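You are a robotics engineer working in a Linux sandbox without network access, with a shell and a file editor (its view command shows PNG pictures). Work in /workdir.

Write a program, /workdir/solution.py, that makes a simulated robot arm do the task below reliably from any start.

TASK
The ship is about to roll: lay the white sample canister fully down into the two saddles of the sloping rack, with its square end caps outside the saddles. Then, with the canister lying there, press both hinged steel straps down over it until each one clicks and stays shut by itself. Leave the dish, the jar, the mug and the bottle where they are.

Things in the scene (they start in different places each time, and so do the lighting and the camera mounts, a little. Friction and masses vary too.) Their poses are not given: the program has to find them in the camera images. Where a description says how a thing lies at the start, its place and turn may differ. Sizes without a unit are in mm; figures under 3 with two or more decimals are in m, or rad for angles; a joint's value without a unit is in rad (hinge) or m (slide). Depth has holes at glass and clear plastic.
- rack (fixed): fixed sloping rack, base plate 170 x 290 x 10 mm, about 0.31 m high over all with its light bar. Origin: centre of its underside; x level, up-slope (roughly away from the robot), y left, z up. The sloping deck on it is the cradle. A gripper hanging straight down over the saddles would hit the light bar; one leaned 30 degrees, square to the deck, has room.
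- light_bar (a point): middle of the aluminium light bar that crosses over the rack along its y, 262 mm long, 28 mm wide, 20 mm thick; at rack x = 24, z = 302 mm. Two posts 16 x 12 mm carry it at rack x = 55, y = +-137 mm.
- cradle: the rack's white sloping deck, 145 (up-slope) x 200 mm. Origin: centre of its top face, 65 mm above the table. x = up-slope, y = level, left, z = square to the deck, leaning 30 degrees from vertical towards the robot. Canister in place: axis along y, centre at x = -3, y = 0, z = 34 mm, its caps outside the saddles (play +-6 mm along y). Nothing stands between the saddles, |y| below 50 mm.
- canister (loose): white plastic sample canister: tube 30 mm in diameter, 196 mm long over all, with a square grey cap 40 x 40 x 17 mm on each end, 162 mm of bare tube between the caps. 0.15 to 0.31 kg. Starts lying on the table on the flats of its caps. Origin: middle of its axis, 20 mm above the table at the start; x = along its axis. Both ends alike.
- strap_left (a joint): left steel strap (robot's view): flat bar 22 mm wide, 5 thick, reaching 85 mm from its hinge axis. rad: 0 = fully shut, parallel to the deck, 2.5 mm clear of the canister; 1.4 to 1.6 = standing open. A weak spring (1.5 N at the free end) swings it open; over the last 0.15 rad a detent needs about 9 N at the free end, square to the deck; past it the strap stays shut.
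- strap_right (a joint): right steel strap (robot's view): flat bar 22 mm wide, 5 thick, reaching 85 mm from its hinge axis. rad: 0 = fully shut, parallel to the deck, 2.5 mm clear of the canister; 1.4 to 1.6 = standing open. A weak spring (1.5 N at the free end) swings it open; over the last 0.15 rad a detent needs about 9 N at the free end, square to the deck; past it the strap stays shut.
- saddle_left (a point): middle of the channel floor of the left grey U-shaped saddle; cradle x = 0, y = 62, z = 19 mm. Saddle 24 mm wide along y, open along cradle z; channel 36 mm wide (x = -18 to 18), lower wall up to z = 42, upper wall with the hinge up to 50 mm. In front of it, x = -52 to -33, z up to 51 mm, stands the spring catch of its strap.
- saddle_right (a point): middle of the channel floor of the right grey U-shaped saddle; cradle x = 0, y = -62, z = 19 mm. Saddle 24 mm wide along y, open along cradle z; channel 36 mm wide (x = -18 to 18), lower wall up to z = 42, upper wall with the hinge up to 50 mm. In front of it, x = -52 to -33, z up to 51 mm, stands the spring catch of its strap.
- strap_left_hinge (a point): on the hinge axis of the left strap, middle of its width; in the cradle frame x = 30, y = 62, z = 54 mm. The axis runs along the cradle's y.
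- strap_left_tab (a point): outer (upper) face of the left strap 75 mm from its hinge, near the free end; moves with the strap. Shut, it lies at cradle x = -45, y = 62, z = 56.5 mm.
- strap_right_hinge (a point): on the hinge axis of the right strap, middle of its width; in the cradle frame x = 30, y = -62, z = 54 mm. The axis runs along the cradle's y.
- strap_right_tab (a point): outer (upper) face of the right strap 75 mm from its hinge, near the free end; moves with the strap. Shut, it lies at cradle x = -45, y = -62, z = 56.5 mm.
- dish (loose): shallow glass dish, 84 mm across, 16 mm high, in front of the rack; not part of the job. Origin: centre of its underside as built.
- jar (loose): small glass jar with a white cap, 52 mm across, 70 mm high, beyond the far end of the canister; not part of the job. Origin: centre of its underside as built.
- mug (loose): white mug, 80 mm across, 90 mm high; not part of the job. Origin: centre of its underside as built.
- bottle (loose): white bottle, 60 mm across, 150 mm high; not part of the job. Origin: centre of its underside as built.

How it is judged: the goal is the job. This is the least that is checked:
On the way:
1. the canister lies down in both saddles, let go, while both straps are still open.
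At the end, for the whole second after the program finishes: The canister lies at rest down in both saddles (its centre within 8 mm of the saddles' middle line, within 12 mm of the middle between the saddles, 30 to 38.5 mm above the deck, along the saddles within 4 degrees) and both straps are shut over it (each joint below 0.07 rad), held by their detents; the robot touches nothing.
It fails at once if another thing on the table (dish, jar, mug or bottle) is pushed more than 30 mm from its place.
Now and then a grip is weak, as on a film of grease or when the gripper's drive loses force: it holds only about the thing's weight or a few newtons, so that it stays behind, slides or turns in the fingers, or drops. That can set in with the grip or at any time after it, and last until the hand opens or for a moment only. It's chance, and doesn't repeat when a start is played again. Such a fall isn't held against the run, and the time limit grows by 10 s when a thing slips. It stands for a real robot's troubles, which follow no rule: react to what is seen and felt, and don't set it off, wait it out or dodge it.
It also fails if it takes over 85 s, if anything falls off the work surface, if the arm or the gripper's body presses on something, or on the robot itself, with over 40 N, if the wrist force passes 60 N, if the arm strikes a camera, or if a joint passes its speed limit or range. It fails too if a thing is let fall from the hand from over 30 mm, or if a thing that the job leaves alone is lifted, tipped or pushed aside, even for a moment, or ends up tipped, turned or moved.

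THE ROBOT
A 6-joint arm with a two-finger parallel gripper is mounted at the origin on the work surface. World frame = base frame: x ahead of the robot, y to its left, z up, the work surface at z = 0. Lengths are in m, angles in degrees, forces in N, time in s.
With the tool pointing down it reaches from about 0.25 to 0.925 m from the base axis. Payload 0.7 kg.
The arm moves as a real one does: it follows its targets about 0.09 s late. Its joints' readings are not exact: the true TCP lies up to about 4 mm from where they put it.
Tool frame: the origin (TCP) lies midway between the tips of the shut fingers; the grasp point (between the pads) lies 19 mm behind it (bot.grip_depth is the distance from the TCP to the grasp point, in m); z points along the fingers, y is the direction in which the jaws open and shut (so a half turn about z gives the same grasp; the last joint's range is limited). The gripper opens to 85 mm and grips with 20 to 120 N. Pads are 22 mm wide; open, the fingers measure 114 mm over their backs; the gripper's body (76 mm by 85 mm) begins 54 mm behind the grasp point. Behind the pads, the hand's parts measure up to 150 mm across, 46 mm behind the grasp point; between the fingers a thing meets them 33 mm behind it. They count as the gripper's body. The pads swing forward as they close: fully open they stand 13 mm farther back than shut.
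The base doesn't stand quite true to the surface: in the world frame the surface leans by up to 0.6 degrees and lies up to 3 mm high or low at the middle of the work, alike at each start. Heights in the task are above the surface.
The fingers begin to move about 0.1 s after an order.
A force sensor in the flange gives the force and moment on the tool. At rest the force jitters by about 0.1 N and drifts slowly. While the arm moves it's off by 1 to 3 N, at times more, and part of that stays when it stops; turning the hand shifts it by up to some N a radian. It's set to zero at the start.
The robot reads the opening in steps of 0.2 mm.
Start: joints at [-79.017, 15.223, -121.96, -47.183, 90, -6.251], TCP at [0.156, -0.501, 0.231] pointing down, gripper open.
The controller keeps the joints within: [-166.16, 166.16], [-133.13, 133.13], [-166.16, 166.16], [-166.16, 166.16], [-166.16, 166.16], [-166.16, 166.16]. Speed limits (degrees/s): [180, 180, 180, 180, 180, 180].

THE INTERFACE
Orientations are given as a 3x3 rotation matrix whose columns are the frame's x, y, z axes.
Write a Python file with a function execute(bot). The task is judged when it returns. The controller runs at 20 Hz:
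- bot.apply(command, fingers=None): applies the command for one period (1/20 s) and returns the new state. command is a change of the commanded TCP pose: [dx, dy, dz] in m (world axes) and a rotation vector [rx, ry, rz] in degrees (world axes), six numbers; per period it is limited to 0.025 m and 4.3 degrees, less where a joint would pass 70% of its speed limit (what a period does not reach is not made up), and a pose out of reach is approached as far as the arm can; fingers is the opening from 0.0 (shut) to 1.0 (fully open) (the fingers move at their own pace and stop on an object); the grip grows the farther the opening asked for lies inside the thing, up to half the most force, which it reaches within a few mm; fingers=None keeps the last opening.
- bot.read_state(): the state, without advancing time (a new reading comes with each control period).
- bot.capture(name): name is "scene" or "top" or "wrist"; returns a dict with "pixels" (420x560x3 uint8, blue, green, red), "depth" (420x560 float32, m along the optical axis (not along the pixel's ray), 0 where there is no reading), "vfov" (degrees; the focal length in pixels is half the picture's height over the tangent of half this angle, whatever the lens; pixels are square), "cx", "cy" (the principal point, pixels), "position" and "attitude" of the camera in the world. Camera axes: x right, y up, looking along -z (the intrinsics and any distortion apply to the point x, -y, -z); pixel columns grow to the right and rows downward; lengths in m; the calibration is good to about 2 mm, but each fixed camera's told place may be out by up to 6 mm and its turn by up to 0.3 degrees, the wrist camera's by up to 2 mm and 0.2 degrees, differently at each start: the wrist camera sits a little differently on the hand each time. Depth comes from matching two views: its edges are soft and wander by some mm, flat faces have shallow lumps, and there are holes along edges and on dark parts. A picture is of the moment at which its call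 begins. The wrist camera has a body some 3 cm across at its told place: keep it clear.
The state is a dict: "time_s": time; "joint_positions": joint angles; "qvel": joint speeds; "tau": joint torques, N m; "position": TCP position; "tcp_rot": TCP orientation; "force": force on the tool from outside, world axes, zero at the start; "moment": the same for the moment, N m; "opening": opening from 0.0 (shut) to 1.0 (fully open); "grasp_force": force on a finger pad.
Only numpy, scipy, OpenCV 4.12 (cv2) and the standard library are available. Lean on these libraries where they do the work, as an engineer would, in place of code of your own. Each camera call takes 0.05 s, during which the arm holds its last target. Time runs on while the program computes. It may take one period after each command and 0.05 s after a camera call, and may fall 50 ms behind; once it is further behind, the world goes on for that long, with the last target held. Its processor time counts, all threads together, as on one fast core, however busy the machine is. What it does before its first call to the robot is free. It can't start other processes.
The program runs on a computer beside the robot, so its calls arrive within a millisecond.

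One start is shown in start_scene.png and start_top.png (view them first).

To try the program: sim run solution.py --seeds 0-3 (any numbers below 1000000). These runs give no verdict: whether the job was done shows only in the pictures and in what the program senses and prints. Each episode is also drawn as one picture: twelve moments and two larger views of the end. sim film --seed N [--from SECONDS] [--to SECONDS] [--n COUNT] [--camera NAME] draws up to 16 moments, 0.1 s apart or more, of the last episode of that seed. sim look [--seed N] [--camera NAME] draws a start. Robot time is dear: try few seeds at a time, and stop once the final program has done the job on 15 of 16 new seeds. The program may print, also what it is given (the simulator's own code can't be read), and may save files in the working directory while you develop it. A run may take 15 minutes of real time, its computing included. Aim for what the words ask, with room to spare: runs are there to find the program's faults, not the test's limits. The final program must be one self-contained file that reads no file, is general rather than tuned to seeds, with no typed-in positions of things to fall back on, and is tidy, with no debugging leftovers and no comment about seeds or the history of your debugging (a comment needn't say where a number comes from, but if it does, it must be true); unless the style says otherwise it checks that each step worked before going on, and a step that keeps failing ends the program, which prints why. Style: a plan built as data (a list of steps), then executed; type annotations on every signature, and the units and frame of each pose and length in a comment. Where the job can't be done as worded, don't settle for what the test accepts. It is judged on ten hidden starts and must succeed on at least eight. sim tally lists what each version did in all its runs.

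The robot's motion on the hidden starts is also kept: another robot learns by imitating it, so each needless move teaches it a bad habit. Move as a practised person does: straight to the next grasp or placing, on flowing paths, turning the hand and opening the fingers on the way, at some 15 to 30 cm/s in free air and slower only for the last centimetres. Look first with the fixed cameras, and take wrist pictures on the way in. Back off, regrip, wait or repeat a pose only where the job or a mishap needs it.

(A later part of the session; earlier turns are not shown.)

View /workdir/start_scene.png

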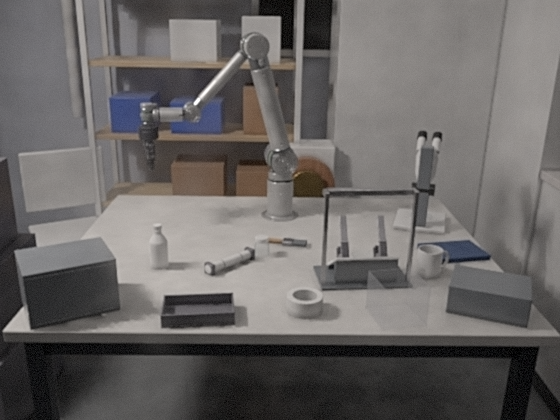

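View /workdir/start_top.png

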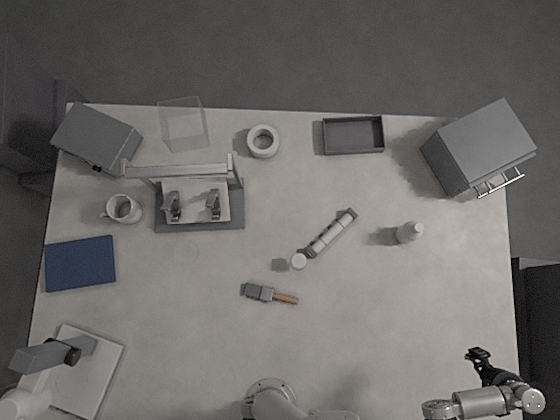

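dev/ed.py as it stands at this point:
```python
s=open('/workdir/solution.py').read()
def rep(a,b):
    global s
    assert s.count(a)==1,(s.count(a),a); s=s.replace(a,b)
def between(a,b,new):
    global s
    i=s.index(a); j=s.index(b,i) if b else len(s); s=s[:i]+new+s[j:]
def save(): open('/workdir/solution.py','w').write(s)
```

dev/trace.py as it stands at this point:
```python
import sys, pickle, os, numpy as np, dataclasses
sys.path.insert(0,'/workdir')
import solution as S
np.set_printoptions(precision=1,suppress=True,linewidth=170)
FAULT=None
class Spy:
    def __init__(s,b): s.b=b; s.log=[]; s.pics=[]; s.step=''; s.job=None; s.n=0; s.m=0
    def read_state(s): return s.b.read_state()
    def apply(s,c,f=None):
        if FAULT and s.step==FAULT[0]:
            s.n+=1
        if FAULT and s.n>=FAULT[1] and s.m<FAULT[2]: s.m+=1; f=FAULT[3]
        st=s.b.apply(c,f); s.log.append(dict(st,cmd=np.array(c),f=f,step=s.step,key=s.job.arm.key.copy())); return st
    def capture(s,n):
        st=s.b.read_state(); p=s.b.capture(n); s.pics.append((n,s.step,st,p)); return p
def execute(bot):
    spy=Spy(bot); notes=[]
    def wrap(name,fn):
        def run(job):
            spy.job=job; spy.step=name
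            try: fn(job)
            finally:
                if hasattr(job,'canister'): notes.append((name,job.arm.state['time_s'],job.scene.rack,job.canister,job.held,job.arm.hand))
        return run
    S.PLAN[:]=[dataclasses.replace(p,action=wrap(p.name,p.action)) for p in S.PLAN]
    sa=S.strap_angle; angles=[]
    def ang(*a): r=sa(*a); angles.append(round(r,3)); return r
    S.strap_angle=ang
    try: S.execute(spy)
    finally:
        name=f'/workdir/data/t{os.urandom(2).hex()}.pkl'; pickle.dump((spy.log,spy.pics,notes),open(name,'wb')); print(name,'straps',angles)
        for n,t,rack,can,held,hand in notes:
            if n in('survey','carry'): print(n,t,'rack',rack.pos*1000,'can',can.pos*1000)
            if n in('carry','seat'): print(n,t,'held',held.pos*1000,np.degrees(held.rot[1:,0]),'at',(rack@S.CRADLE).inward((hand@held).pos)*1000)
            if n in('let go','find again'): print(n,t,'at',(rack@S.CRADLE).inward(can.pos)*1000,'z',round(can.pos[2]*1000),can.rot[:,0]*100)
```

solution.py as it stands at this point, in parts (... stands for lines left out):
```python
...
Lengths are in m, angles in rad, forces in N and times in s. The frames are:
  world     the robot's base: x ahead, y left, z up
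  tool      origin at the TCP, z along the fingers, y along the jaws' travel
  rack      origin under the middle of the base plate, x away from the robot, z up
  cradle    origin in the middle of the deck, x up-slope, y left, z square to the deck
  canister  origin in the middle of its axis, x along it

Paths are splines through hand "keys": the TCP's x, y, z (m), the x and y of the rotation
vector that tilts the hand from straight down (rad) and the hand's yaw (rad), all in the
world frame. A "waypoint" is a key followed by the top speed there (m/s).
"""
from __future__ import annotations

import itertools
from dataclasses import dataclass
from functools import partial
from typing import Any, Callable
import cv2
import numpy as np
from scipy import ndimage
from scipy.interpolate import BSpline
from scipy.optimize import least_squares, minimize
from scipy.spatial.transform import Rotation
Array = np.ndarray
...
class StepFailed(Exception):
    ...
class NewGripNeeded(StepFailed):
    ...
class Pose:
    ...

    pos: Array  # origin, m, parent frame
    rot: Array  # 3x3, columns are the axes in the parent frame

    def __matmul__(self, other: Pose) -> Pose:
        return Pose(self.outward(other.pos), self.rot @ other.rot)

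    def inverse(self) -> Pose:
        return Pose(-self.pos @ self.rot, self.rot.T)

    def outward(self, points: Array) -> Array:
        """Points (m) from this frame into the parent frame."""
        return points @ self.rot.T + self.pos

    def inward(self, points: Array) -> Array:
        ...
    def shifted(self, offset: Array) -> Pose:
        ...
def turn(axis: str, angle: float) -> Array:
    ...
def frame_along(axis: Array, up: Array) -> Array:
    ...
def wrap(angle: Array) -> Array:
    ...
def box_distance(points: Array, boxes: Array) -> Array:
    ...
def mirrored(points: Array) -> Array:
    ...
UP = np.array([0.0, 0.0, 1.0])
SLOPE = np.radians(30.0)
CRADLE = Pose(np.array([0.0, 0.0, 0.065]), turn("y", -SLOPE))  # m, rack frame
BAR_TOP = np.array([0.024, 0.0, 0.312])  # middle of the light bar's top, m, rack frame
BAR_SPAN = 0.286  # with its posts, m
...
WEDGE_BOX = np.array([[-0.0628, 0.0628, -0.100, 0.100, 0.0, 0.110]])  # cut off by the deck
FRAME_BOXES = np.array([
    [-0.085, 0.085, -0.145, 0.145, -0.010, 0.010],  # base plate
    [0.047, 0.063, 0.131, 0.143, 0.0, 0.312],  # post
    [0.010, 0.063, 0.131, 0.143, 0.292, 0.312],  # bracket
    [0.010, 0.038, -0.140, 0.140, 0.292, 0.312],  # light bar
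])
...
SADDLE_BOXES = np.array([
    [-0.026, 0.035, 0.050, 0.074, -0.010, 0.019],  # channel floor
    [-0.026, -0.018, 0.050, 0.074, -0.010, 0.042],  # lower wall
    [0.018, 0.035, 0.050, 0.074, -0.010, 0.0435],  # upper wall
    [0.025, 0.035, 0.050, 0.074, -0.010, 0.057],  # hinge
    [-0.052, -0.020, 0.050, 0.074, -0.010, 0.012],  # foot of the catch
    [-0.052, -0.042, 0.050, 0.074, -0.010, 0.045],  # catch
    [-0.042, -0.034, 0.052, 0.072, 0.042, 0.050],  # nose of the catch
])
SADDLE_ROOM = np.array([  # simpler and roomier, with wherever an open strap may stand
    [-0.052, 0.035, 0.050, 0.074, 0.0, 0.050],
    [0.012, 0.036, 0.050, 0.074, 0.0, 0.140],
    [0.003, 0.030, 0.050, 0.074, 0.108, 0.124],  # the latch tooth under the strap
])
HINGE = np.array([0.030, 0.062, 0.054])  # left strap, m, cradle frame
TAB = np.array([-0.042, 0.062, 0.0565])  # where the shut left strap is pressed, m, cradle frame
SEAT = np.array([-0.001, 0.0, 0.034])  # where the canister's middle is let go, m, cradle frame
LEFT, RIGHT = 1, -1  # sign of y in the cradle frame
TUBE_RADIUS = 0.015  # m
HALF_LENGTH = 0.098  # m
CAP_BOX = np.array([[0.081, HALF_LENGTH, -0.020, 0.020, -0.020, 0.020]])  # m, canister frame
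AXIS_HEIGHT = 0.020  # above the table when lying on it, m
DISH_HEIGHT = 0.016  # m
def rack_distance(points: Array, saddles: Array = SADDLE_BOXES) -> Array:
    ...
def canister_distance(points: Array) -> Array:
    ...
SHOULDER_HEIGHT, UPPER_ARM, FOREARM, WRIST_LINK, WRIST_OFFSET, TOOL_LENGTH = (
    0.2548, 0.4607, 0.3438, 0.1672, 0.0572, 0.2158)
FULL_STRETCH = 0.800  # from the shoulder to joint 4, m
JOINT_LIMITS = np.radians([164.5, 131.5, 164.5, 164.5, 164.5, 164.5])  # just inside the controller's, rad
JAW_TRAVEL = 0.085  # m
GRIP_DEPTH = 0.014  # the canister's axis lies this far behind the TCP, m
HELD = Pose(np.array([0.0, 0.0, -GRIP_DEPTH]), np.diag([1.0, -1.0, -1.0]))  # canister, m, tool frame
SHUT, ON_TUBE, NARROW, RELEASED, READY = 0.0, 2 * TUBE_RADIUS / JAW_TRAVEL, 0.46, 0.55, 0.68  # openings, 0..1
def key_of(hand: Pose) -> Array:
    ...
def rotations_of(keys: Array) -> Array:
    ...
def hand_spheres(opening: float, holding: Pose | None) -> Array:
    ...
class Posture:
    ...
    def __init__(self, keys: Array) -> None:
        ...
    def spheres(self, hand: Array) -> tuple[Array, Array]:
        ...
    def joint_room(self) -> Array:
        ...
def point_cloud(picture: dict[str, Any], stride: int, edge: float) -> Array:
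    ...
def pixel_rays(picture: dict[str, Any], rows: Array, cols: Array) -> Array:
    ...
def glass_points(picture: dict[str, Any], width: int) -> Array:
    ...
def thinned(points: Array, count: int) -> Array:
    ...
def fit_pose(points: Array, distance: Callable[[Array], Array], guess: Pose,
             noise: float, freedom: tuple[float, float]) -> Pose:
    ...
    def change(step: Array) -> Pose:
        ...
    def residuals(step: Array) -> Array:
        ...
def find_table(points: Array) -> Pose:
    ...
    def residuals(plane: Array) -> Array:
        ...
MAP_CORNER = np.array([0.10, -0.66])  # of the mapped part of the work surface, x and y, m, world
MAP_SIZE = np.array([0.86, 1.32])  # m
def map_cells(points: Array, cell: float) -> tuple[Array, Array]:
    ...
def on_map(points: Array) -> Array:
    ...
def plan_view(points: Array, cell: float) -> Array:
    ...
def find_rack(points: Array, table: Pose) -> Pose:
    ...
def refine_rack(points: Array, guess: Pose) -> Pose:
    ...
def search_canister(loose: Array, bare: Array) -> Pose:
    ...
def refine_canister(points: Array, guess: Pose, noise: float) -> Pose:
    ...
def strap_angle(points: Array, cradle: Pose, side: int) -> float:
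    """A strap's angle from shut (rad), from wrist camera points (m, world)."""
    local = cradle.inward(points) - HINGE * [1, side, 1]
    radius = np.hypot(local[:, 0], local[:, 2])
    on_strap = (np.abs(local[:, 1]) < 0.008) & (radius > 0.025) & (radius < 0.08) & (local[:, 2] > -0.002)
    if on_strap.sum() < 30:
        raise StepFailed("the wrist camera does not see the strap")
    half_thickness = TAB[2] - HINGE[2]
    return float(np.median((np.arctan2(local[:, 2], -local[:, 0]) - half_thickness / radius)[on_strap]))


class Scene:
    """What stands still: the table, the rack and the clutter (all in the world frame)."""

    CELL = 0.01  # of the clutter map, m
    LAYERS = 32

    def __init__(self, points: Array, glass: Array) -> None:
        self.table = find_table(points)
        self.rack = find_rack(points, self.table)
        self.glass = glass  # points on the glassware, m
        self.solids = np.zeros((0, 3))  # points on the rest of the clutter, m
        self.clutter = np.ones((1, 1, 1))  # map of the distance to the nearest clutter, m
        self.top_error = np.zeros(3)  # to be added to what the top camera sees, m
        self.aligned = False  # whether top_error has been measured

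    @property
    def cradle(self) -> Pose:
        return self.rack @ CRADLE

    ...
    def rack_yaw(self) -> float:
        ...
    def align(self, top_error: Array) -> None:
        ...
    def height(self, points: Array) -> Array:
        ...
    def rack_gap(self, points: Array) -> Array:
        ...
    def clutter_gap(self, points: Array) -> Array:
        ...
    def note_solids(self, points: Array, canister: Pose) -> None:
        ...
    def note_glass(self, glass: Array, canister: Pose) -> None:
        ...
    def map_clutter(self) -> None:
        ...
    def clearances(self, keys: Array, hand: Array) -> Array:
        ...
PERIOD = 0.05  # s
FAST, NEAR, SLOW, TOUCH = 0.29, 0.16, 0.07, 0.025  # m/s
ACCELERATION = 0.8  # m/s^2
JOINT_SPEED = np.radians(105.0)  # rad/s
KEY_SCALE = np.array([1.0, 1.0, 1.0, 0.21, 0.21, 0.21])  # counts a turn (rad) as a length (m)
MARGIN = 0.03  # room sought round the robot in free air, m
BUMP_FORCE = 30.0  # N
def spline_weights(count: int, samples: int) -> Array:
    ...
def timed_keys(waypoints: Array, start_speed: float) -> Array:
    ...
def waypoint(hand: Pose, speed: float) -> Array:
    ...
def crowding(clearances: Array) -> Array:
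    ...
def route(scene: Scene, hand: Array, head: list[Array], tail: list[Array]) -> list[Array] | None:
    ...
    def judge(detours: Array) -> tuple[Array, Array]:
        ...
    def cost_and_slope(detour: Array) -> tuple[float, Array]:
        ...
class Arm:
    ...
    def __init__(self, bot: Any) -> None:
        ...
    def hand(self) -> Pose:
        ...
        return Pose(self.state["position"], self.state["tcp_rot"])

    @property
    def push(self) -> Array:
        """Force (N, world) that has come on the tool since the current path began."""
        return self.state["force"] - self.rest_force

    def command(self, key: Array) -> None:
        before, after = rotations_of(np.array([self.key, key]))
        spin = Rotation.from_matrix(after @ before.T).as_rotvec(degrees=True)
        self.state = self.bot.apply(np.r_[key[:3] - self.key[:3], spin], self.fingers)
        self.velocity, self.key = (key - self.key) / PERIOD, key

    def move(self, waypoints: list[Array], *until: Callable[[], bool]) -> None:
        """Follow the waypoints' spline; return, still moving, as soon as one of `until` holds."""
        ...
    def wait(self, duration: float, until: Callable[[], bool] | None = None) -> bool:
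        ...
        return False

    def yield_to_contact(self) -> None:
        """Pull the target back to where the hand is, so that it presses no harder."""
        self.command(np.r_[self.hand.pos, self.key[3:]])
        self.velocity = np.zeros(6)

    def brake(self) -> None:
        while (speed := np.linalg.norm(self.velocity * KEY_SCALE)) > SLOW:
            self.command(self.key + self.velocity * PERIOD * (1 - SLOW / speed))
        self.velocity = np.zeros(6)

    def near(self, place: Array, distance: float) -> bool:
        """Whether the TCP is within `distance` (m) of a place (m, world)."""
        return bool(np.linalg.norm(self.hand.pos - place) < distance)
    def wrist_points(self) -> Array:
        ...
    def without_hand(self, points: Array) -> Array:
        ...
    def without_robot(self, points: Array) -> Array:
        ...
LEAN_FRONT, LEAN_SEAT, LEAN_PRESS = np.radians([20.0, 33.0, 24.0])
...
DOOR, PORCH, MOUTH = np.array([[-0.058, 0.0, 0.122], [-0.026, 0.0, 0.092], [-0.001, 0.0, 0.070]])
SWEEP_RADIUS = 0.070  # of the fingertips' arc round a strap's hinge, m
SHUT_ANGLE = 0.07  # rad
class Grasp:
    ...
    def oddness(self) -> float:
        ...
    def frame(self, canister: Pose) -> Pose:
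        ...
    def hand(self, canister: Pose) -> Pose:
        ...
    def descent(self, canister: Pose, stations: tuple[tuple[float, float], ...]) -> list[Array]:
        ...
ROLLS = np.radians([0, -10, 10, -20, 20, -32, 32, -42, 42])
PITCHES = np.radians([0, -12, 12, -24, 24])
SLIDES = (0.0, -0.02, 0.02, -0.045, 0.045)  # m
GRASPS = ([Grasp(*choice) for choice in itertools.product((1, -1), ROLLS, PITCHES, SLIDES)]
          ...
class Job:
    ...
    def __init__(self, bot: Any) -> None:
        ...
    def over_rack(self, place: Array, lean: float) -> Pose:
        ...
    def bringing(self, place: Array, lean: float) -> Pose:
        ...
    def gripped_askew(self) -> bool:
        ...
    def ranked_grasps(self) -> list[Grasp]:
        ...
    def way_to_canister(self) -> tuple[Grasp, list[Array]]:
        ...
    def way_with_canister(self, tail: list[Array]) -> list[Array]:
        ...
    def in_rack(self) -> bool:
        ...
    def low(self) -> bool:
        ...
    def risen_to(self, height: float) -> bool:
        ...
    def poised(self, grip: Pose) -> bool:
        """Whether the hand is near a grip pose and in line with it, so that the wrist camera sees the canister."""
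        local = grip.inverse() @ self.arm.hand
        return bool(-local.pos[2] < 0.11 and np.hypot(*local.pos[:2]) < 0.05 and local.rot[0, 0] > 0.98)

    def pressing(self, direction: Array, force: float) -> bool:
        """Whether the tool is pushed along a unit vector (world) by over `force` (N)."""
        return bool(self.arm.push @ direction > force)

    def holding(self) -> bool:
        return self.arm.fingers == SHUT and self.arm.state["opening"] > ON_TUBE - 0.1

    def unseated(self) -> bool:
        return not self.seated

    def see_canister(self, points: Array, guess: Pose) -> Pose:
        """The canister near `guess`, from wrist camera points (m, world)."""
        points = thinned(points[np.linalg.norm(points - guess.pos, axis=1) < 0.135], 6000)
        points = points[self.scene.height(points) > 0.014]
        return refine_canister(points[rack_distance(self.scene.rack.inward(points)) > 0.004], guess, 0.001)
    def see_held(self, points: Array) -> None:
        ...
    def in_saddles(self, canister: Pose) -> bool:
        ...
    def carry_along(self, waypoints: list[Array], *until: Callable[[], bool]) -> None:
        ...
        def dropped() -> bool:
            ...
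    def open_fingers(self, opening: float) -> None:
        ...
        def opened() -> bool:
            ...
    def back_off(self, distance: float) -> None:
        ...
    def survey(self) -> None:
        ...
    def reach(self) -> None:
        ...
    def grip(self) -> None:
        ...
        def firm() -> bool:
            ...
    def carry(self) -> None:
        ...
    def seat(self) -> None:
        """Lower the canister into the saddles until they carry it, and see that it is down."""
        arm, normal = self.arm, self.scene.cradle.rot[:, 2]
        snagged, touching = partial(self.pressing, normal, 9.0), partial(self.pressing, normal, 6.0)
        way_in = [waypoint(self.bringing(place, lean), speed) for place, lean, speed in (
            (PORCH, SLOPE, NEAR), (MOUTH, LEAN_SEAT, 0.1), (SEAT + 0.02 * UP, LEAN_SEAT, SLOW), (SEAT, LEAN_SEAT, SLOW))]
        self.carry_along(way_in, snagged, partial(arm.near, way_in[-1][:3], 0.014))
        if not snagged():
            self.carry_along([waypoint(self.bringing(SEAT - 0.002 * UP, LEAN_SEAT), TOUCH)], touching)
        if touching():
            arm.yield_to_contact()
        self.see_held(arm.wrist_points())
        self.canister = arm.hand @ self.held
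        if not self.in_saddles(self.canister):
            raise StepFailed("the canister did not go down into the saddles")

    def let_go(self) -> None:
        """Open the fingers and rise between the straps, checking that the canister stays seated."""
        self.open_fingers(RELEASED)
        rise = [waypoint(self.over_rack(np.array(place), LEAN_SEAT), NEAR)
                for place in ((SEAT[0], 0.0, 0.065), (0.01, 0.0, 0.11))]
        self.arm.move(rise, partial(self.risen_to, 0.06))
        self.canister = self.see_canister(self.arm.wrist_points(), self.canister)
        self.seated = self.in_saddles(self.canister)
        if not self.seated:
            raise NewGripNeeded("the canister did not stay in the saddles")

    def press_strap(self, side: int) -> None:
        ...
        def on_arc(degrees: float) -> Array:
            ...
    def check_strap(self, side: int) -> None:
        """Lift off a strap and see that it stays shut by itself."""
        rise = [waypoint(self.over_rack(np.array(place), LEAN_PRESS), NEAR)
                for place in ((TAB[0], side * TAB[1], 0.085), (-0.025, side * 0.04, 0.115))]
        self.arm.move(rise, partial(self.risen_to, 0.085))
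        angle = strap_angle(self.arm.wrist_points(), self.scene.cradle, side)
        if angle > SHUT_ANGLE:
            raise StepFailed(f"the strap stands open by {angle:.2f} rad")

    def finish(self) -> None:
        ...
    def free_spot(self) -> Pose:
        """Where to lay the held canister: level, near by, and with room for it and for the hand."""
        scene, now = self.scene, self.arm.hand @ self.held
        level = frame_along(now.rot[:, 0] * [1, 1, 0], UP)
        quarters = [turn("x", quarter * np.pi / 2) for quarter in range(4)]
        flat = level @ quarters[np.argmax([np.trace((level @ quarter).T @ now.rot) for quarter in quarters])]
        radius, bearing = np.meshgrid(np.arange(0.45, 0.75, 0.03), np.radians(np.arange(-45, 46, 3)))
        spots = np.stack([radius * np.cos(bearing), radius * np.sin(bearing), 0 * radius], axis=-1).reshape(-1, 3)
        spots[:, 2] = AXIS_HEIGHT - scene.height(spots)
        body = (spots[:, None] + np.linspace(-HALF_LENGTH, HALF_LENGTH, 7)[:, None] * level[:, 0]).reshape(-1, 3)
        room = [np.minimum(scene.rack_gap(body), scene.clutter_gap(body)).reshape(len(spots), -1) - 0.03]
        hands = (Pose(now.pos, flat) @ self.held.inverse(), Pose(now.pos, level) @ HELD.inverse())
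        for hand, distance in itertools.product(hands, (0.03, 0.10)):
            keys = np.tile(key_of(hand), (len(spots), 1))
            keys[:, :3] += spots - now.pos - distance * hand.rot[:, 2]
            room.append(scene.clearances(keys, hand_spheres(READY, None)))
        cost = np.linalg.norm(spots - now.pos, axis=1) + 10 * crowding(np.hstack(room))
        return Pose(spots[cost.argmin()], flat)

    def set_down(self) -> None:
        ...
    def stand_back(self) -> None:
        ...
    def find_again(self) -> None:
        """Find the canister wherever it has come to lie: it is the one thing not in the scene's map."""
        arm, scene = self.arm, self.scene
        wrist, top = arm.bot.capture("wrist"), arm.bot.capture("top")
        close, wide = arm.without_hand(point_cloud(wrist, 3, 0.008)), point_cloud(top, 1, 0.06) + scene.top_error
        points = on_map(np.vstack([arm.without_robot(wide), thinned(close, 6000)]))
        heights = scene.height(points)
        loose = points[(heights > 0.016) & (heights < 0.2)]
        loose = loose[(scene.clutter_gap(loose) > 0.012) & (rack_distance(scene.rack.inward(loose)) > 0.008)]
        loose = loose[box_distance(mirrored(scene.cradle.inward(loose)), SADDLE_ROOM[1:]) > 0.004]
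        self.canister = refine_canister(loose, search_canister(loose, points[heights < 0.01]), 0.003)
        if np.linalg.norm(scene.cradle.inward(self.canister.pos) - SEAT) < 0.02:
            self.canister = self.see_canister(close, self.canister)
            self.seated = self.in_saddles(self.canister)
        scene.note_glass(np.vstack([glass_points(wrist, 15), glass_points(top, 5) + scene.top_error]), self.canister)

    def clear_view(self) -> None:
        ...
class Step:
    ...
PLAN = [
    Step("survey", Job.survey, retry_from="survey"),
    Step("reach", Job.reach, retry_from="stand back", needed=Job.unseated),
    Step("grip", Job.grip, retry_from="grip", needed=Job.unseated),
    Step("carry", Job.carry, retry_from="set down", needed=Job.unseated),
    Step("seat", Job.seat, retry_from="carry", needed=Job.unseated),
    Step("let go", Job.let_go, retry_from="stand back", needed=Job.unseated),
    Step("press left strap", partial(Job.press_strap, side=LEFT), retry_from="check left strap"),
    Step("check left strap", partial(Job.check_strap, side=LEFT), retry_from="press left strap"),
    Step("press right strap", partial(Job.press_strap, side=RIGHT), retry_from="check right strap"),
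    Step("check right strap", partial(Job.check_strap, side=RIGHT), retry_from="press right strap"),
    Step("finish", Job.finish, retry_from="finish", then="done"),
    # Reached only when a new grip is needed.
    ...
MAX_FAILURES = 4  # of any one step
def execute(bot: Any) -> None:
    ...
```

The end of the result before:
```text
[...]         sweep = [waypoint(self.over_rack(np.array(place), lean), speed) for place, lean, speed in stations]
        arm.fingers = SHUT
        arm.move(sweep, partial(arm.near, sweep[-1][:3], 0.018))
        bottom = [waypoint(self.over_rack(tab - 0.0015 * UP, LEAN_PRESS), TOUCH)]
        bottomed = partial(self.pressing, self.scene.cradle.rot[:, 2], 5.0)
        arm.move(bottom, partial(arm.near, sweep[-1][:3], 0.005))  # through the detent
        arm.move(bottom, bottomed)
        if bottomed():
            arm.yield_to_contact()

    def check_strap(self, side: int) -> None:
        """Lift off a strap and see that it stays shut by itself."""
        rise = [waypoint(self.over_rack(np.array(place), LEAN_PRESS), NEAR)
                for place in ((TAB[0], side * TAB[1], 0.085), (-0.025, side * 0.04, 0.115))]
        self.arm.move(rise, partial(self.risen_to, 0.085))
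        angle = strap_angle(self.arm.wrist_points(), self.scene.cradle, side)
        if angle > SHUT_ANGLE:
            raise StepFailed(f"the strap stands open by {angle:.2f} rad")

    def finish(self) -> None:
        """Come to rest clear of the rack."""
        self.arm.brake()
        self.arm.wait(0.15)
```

```bash
cd /workdir; python3 - <<'E'
import sys; sys.path.insert(0,'dev')
from ed import *
rep("""        way_in = [waypoint(self.bringing(place, lean), speed) for place, lean, speed in (
            (PORCH, SLOPE, NEAR), (MOUTH, LEAN_SEAT, 0.1), (SEAT + 0.02 * UP, LEAN_SEAT, SLOW), (SEAT, LEAN_SEAT, SLOW))]
""","""        stations = [  # the canister's middle (m, cradle frame), lean (rad), speed (m/s)
            (PORCH, SLOPE, NEAR),
            (MOUTH, LEAN_SEAT, 0.1),
            (SEAT + 0.02 * UP, LEAN_SEAT, SLOW),
            (SEAT, LEAN_SEAT, SLOW),
        ]
        way_in = [waypoint(self.bringing(place, lean), speed) for place, lean, speed in stations]
""")
rep("- SEAT) < 0.02:","- SEAT) < 0.02 and arm.near(self.canister.pos, 0.1):")
rep("""                for place in ((SEAT[0], 0.0, 0.065), (0.01, 0.0, 0.11))]""","""                for place in ((SEAT[0], 0.0, 0.065), (0.01, 0.0, 0.11))]  # m, cradle frame""")
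rep("""(-0.025, side * 0.04, 0.115))]""","""(-0.025, side * 0.04, 0.115))]  # m, cradle frame""")
rep('''"""Where to lay the held canister: level''','''"""Pose (world) in which to lay the held canister: level''')
rep('''level, near by, and with room for it and for the hand."""''','''level, near by, with room for it and the hand."""''')
rep('''        """Whether the hand is near a grip pose and in line with it, so that the wrist camera sees the canister."""''','''        """Whether the hand is just above a grip pose (world) and in line with it, ready for a picture."""''')
rep('''    def command(self, key: Array) -> None:
''','''    def command(self, key: Array) -> None:
        """Send the hand to a key for one control period."""
''')
rep('''    def brake(self) -> None:
''','''    def brake(self) -> None:
        """Slow to a stop along the present direction."""
''')
rep('''    def holding(self) -> bool:
''','''    def holding(self) -> bool:
        """Whether the fingers are told to shut and the tube keeps them apart."""
''')
rep('''    def unseated(self) -> bool:
''','''    def unseated(self) -> bool:
        """Whether the canister has yet to be laid in the saddles."""
''')
rep('''    def cradle(self) -> Pose:
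''','''    def cradle(self) -> Pose:
        """The cradle's pose (world)."""
''')
rep('''    def inverse(self) -> Pose:
''','''    def inverse(self) -> Pose:
        """The parent frame within this frame."""
''')
rep('''Paths are splines''','''Figures that are not in the task's description (the rack's finer shape, the sizes of the
robot's links) were measured with the robot's own cameras and joint readings.

Paths are splines''')
rep("Figures that are not in the task's description (the rack's finer shape, the sizes of the\nrobot's links) were measured","Sizes that the task does not give (the rack's finer shape, the robot's links) were\nmeasured")
save()
E
sed -i "s/print(name,'straps',angles)/print(name,'straps',angles,'side',spy.job.camera_side)/" dev/trace.py
wc -l solution.py; grep -c "^def \|^class " solution.py; grep "^def \|^class " solution.py | cut -d'(' -f1 | sort | uniq -d; awk 'length>120{print FNR": "length}' solution.py; sim run dev/trace.py --seeds 19; sim run dev/trace.py --seeds 40
```

```text
1140 solution.py
39
seed 19: ran (16.59 s, 0.39 s of it while the program computed)
  peaks (forces smoothed over 0.04 s; joint_speed as a share of its limit): {'wrist_N': 7.98, 'joint_speed': 0.34}
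  printed:
    15.3 s: the canister is seated and both straps are shut.
    /workdir/data/te9a9.pkl straps [-0.015, -0.011] side 1
    survey 0.0 rack [ 586.1 -286.1   -6.2] can [692.6 180.8  13.7]
    carry 7.7417 rack [ 578.6 -285.8    1.5] can [684.5 177.7  20. ]
    carry 7.7417 held [  0.   -0.8 -13.2] [0.1 0.2] at [-59.5  16.5 115. ]
    seat 9.0917 held [ -0.3  -1.  -13.2] [0.2 0.5] at [-0.4 -0.7 33.4]
    let go 9.8417 at [-2.4 -0.9 33.5] z 94 [21.3 97.7 -0.2]
seed 19 drawn, picture: /workdir/pics/film_24_19.png
1 run
seed 40: ran (15.64 s, 0.39 s of it while the program computed)
  peaks (forces smoothed over 0.04 s; joint_speed as a share of its limit): {'wrist_N': 22.3, 'joint_speed': 0.36}
  printed:
    14.3 s: the canister is seated and both straps are shut.
    /workdir/data/t641c.pkl straps [-0.01, -0.004] side -1
    survey 0.0 rack [ 590.8 -245.2   -6.3] can [667.1  58.6  12.7]
    carry 6.7917 rack [ 602.1 -236.     0.5] can [675.1  65.9  18.4]
    carry 6.7917 held [  0.1  -1.1 -13.4] [ 0.1 -0.1] at [-57.1  21.1 119.7]
    seat 8.1417 held [ -1.   -1.  -13.5] [ 0.1 -0.3] at [-0.   0.8 34.1]
    let go 8.8917 at [-2.7 -0.8 34.1] z 94 [20.9 97.8 -0.2]
seed 40 drawn, picture: /workdir/pics/film_25_40.png
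1 run
```

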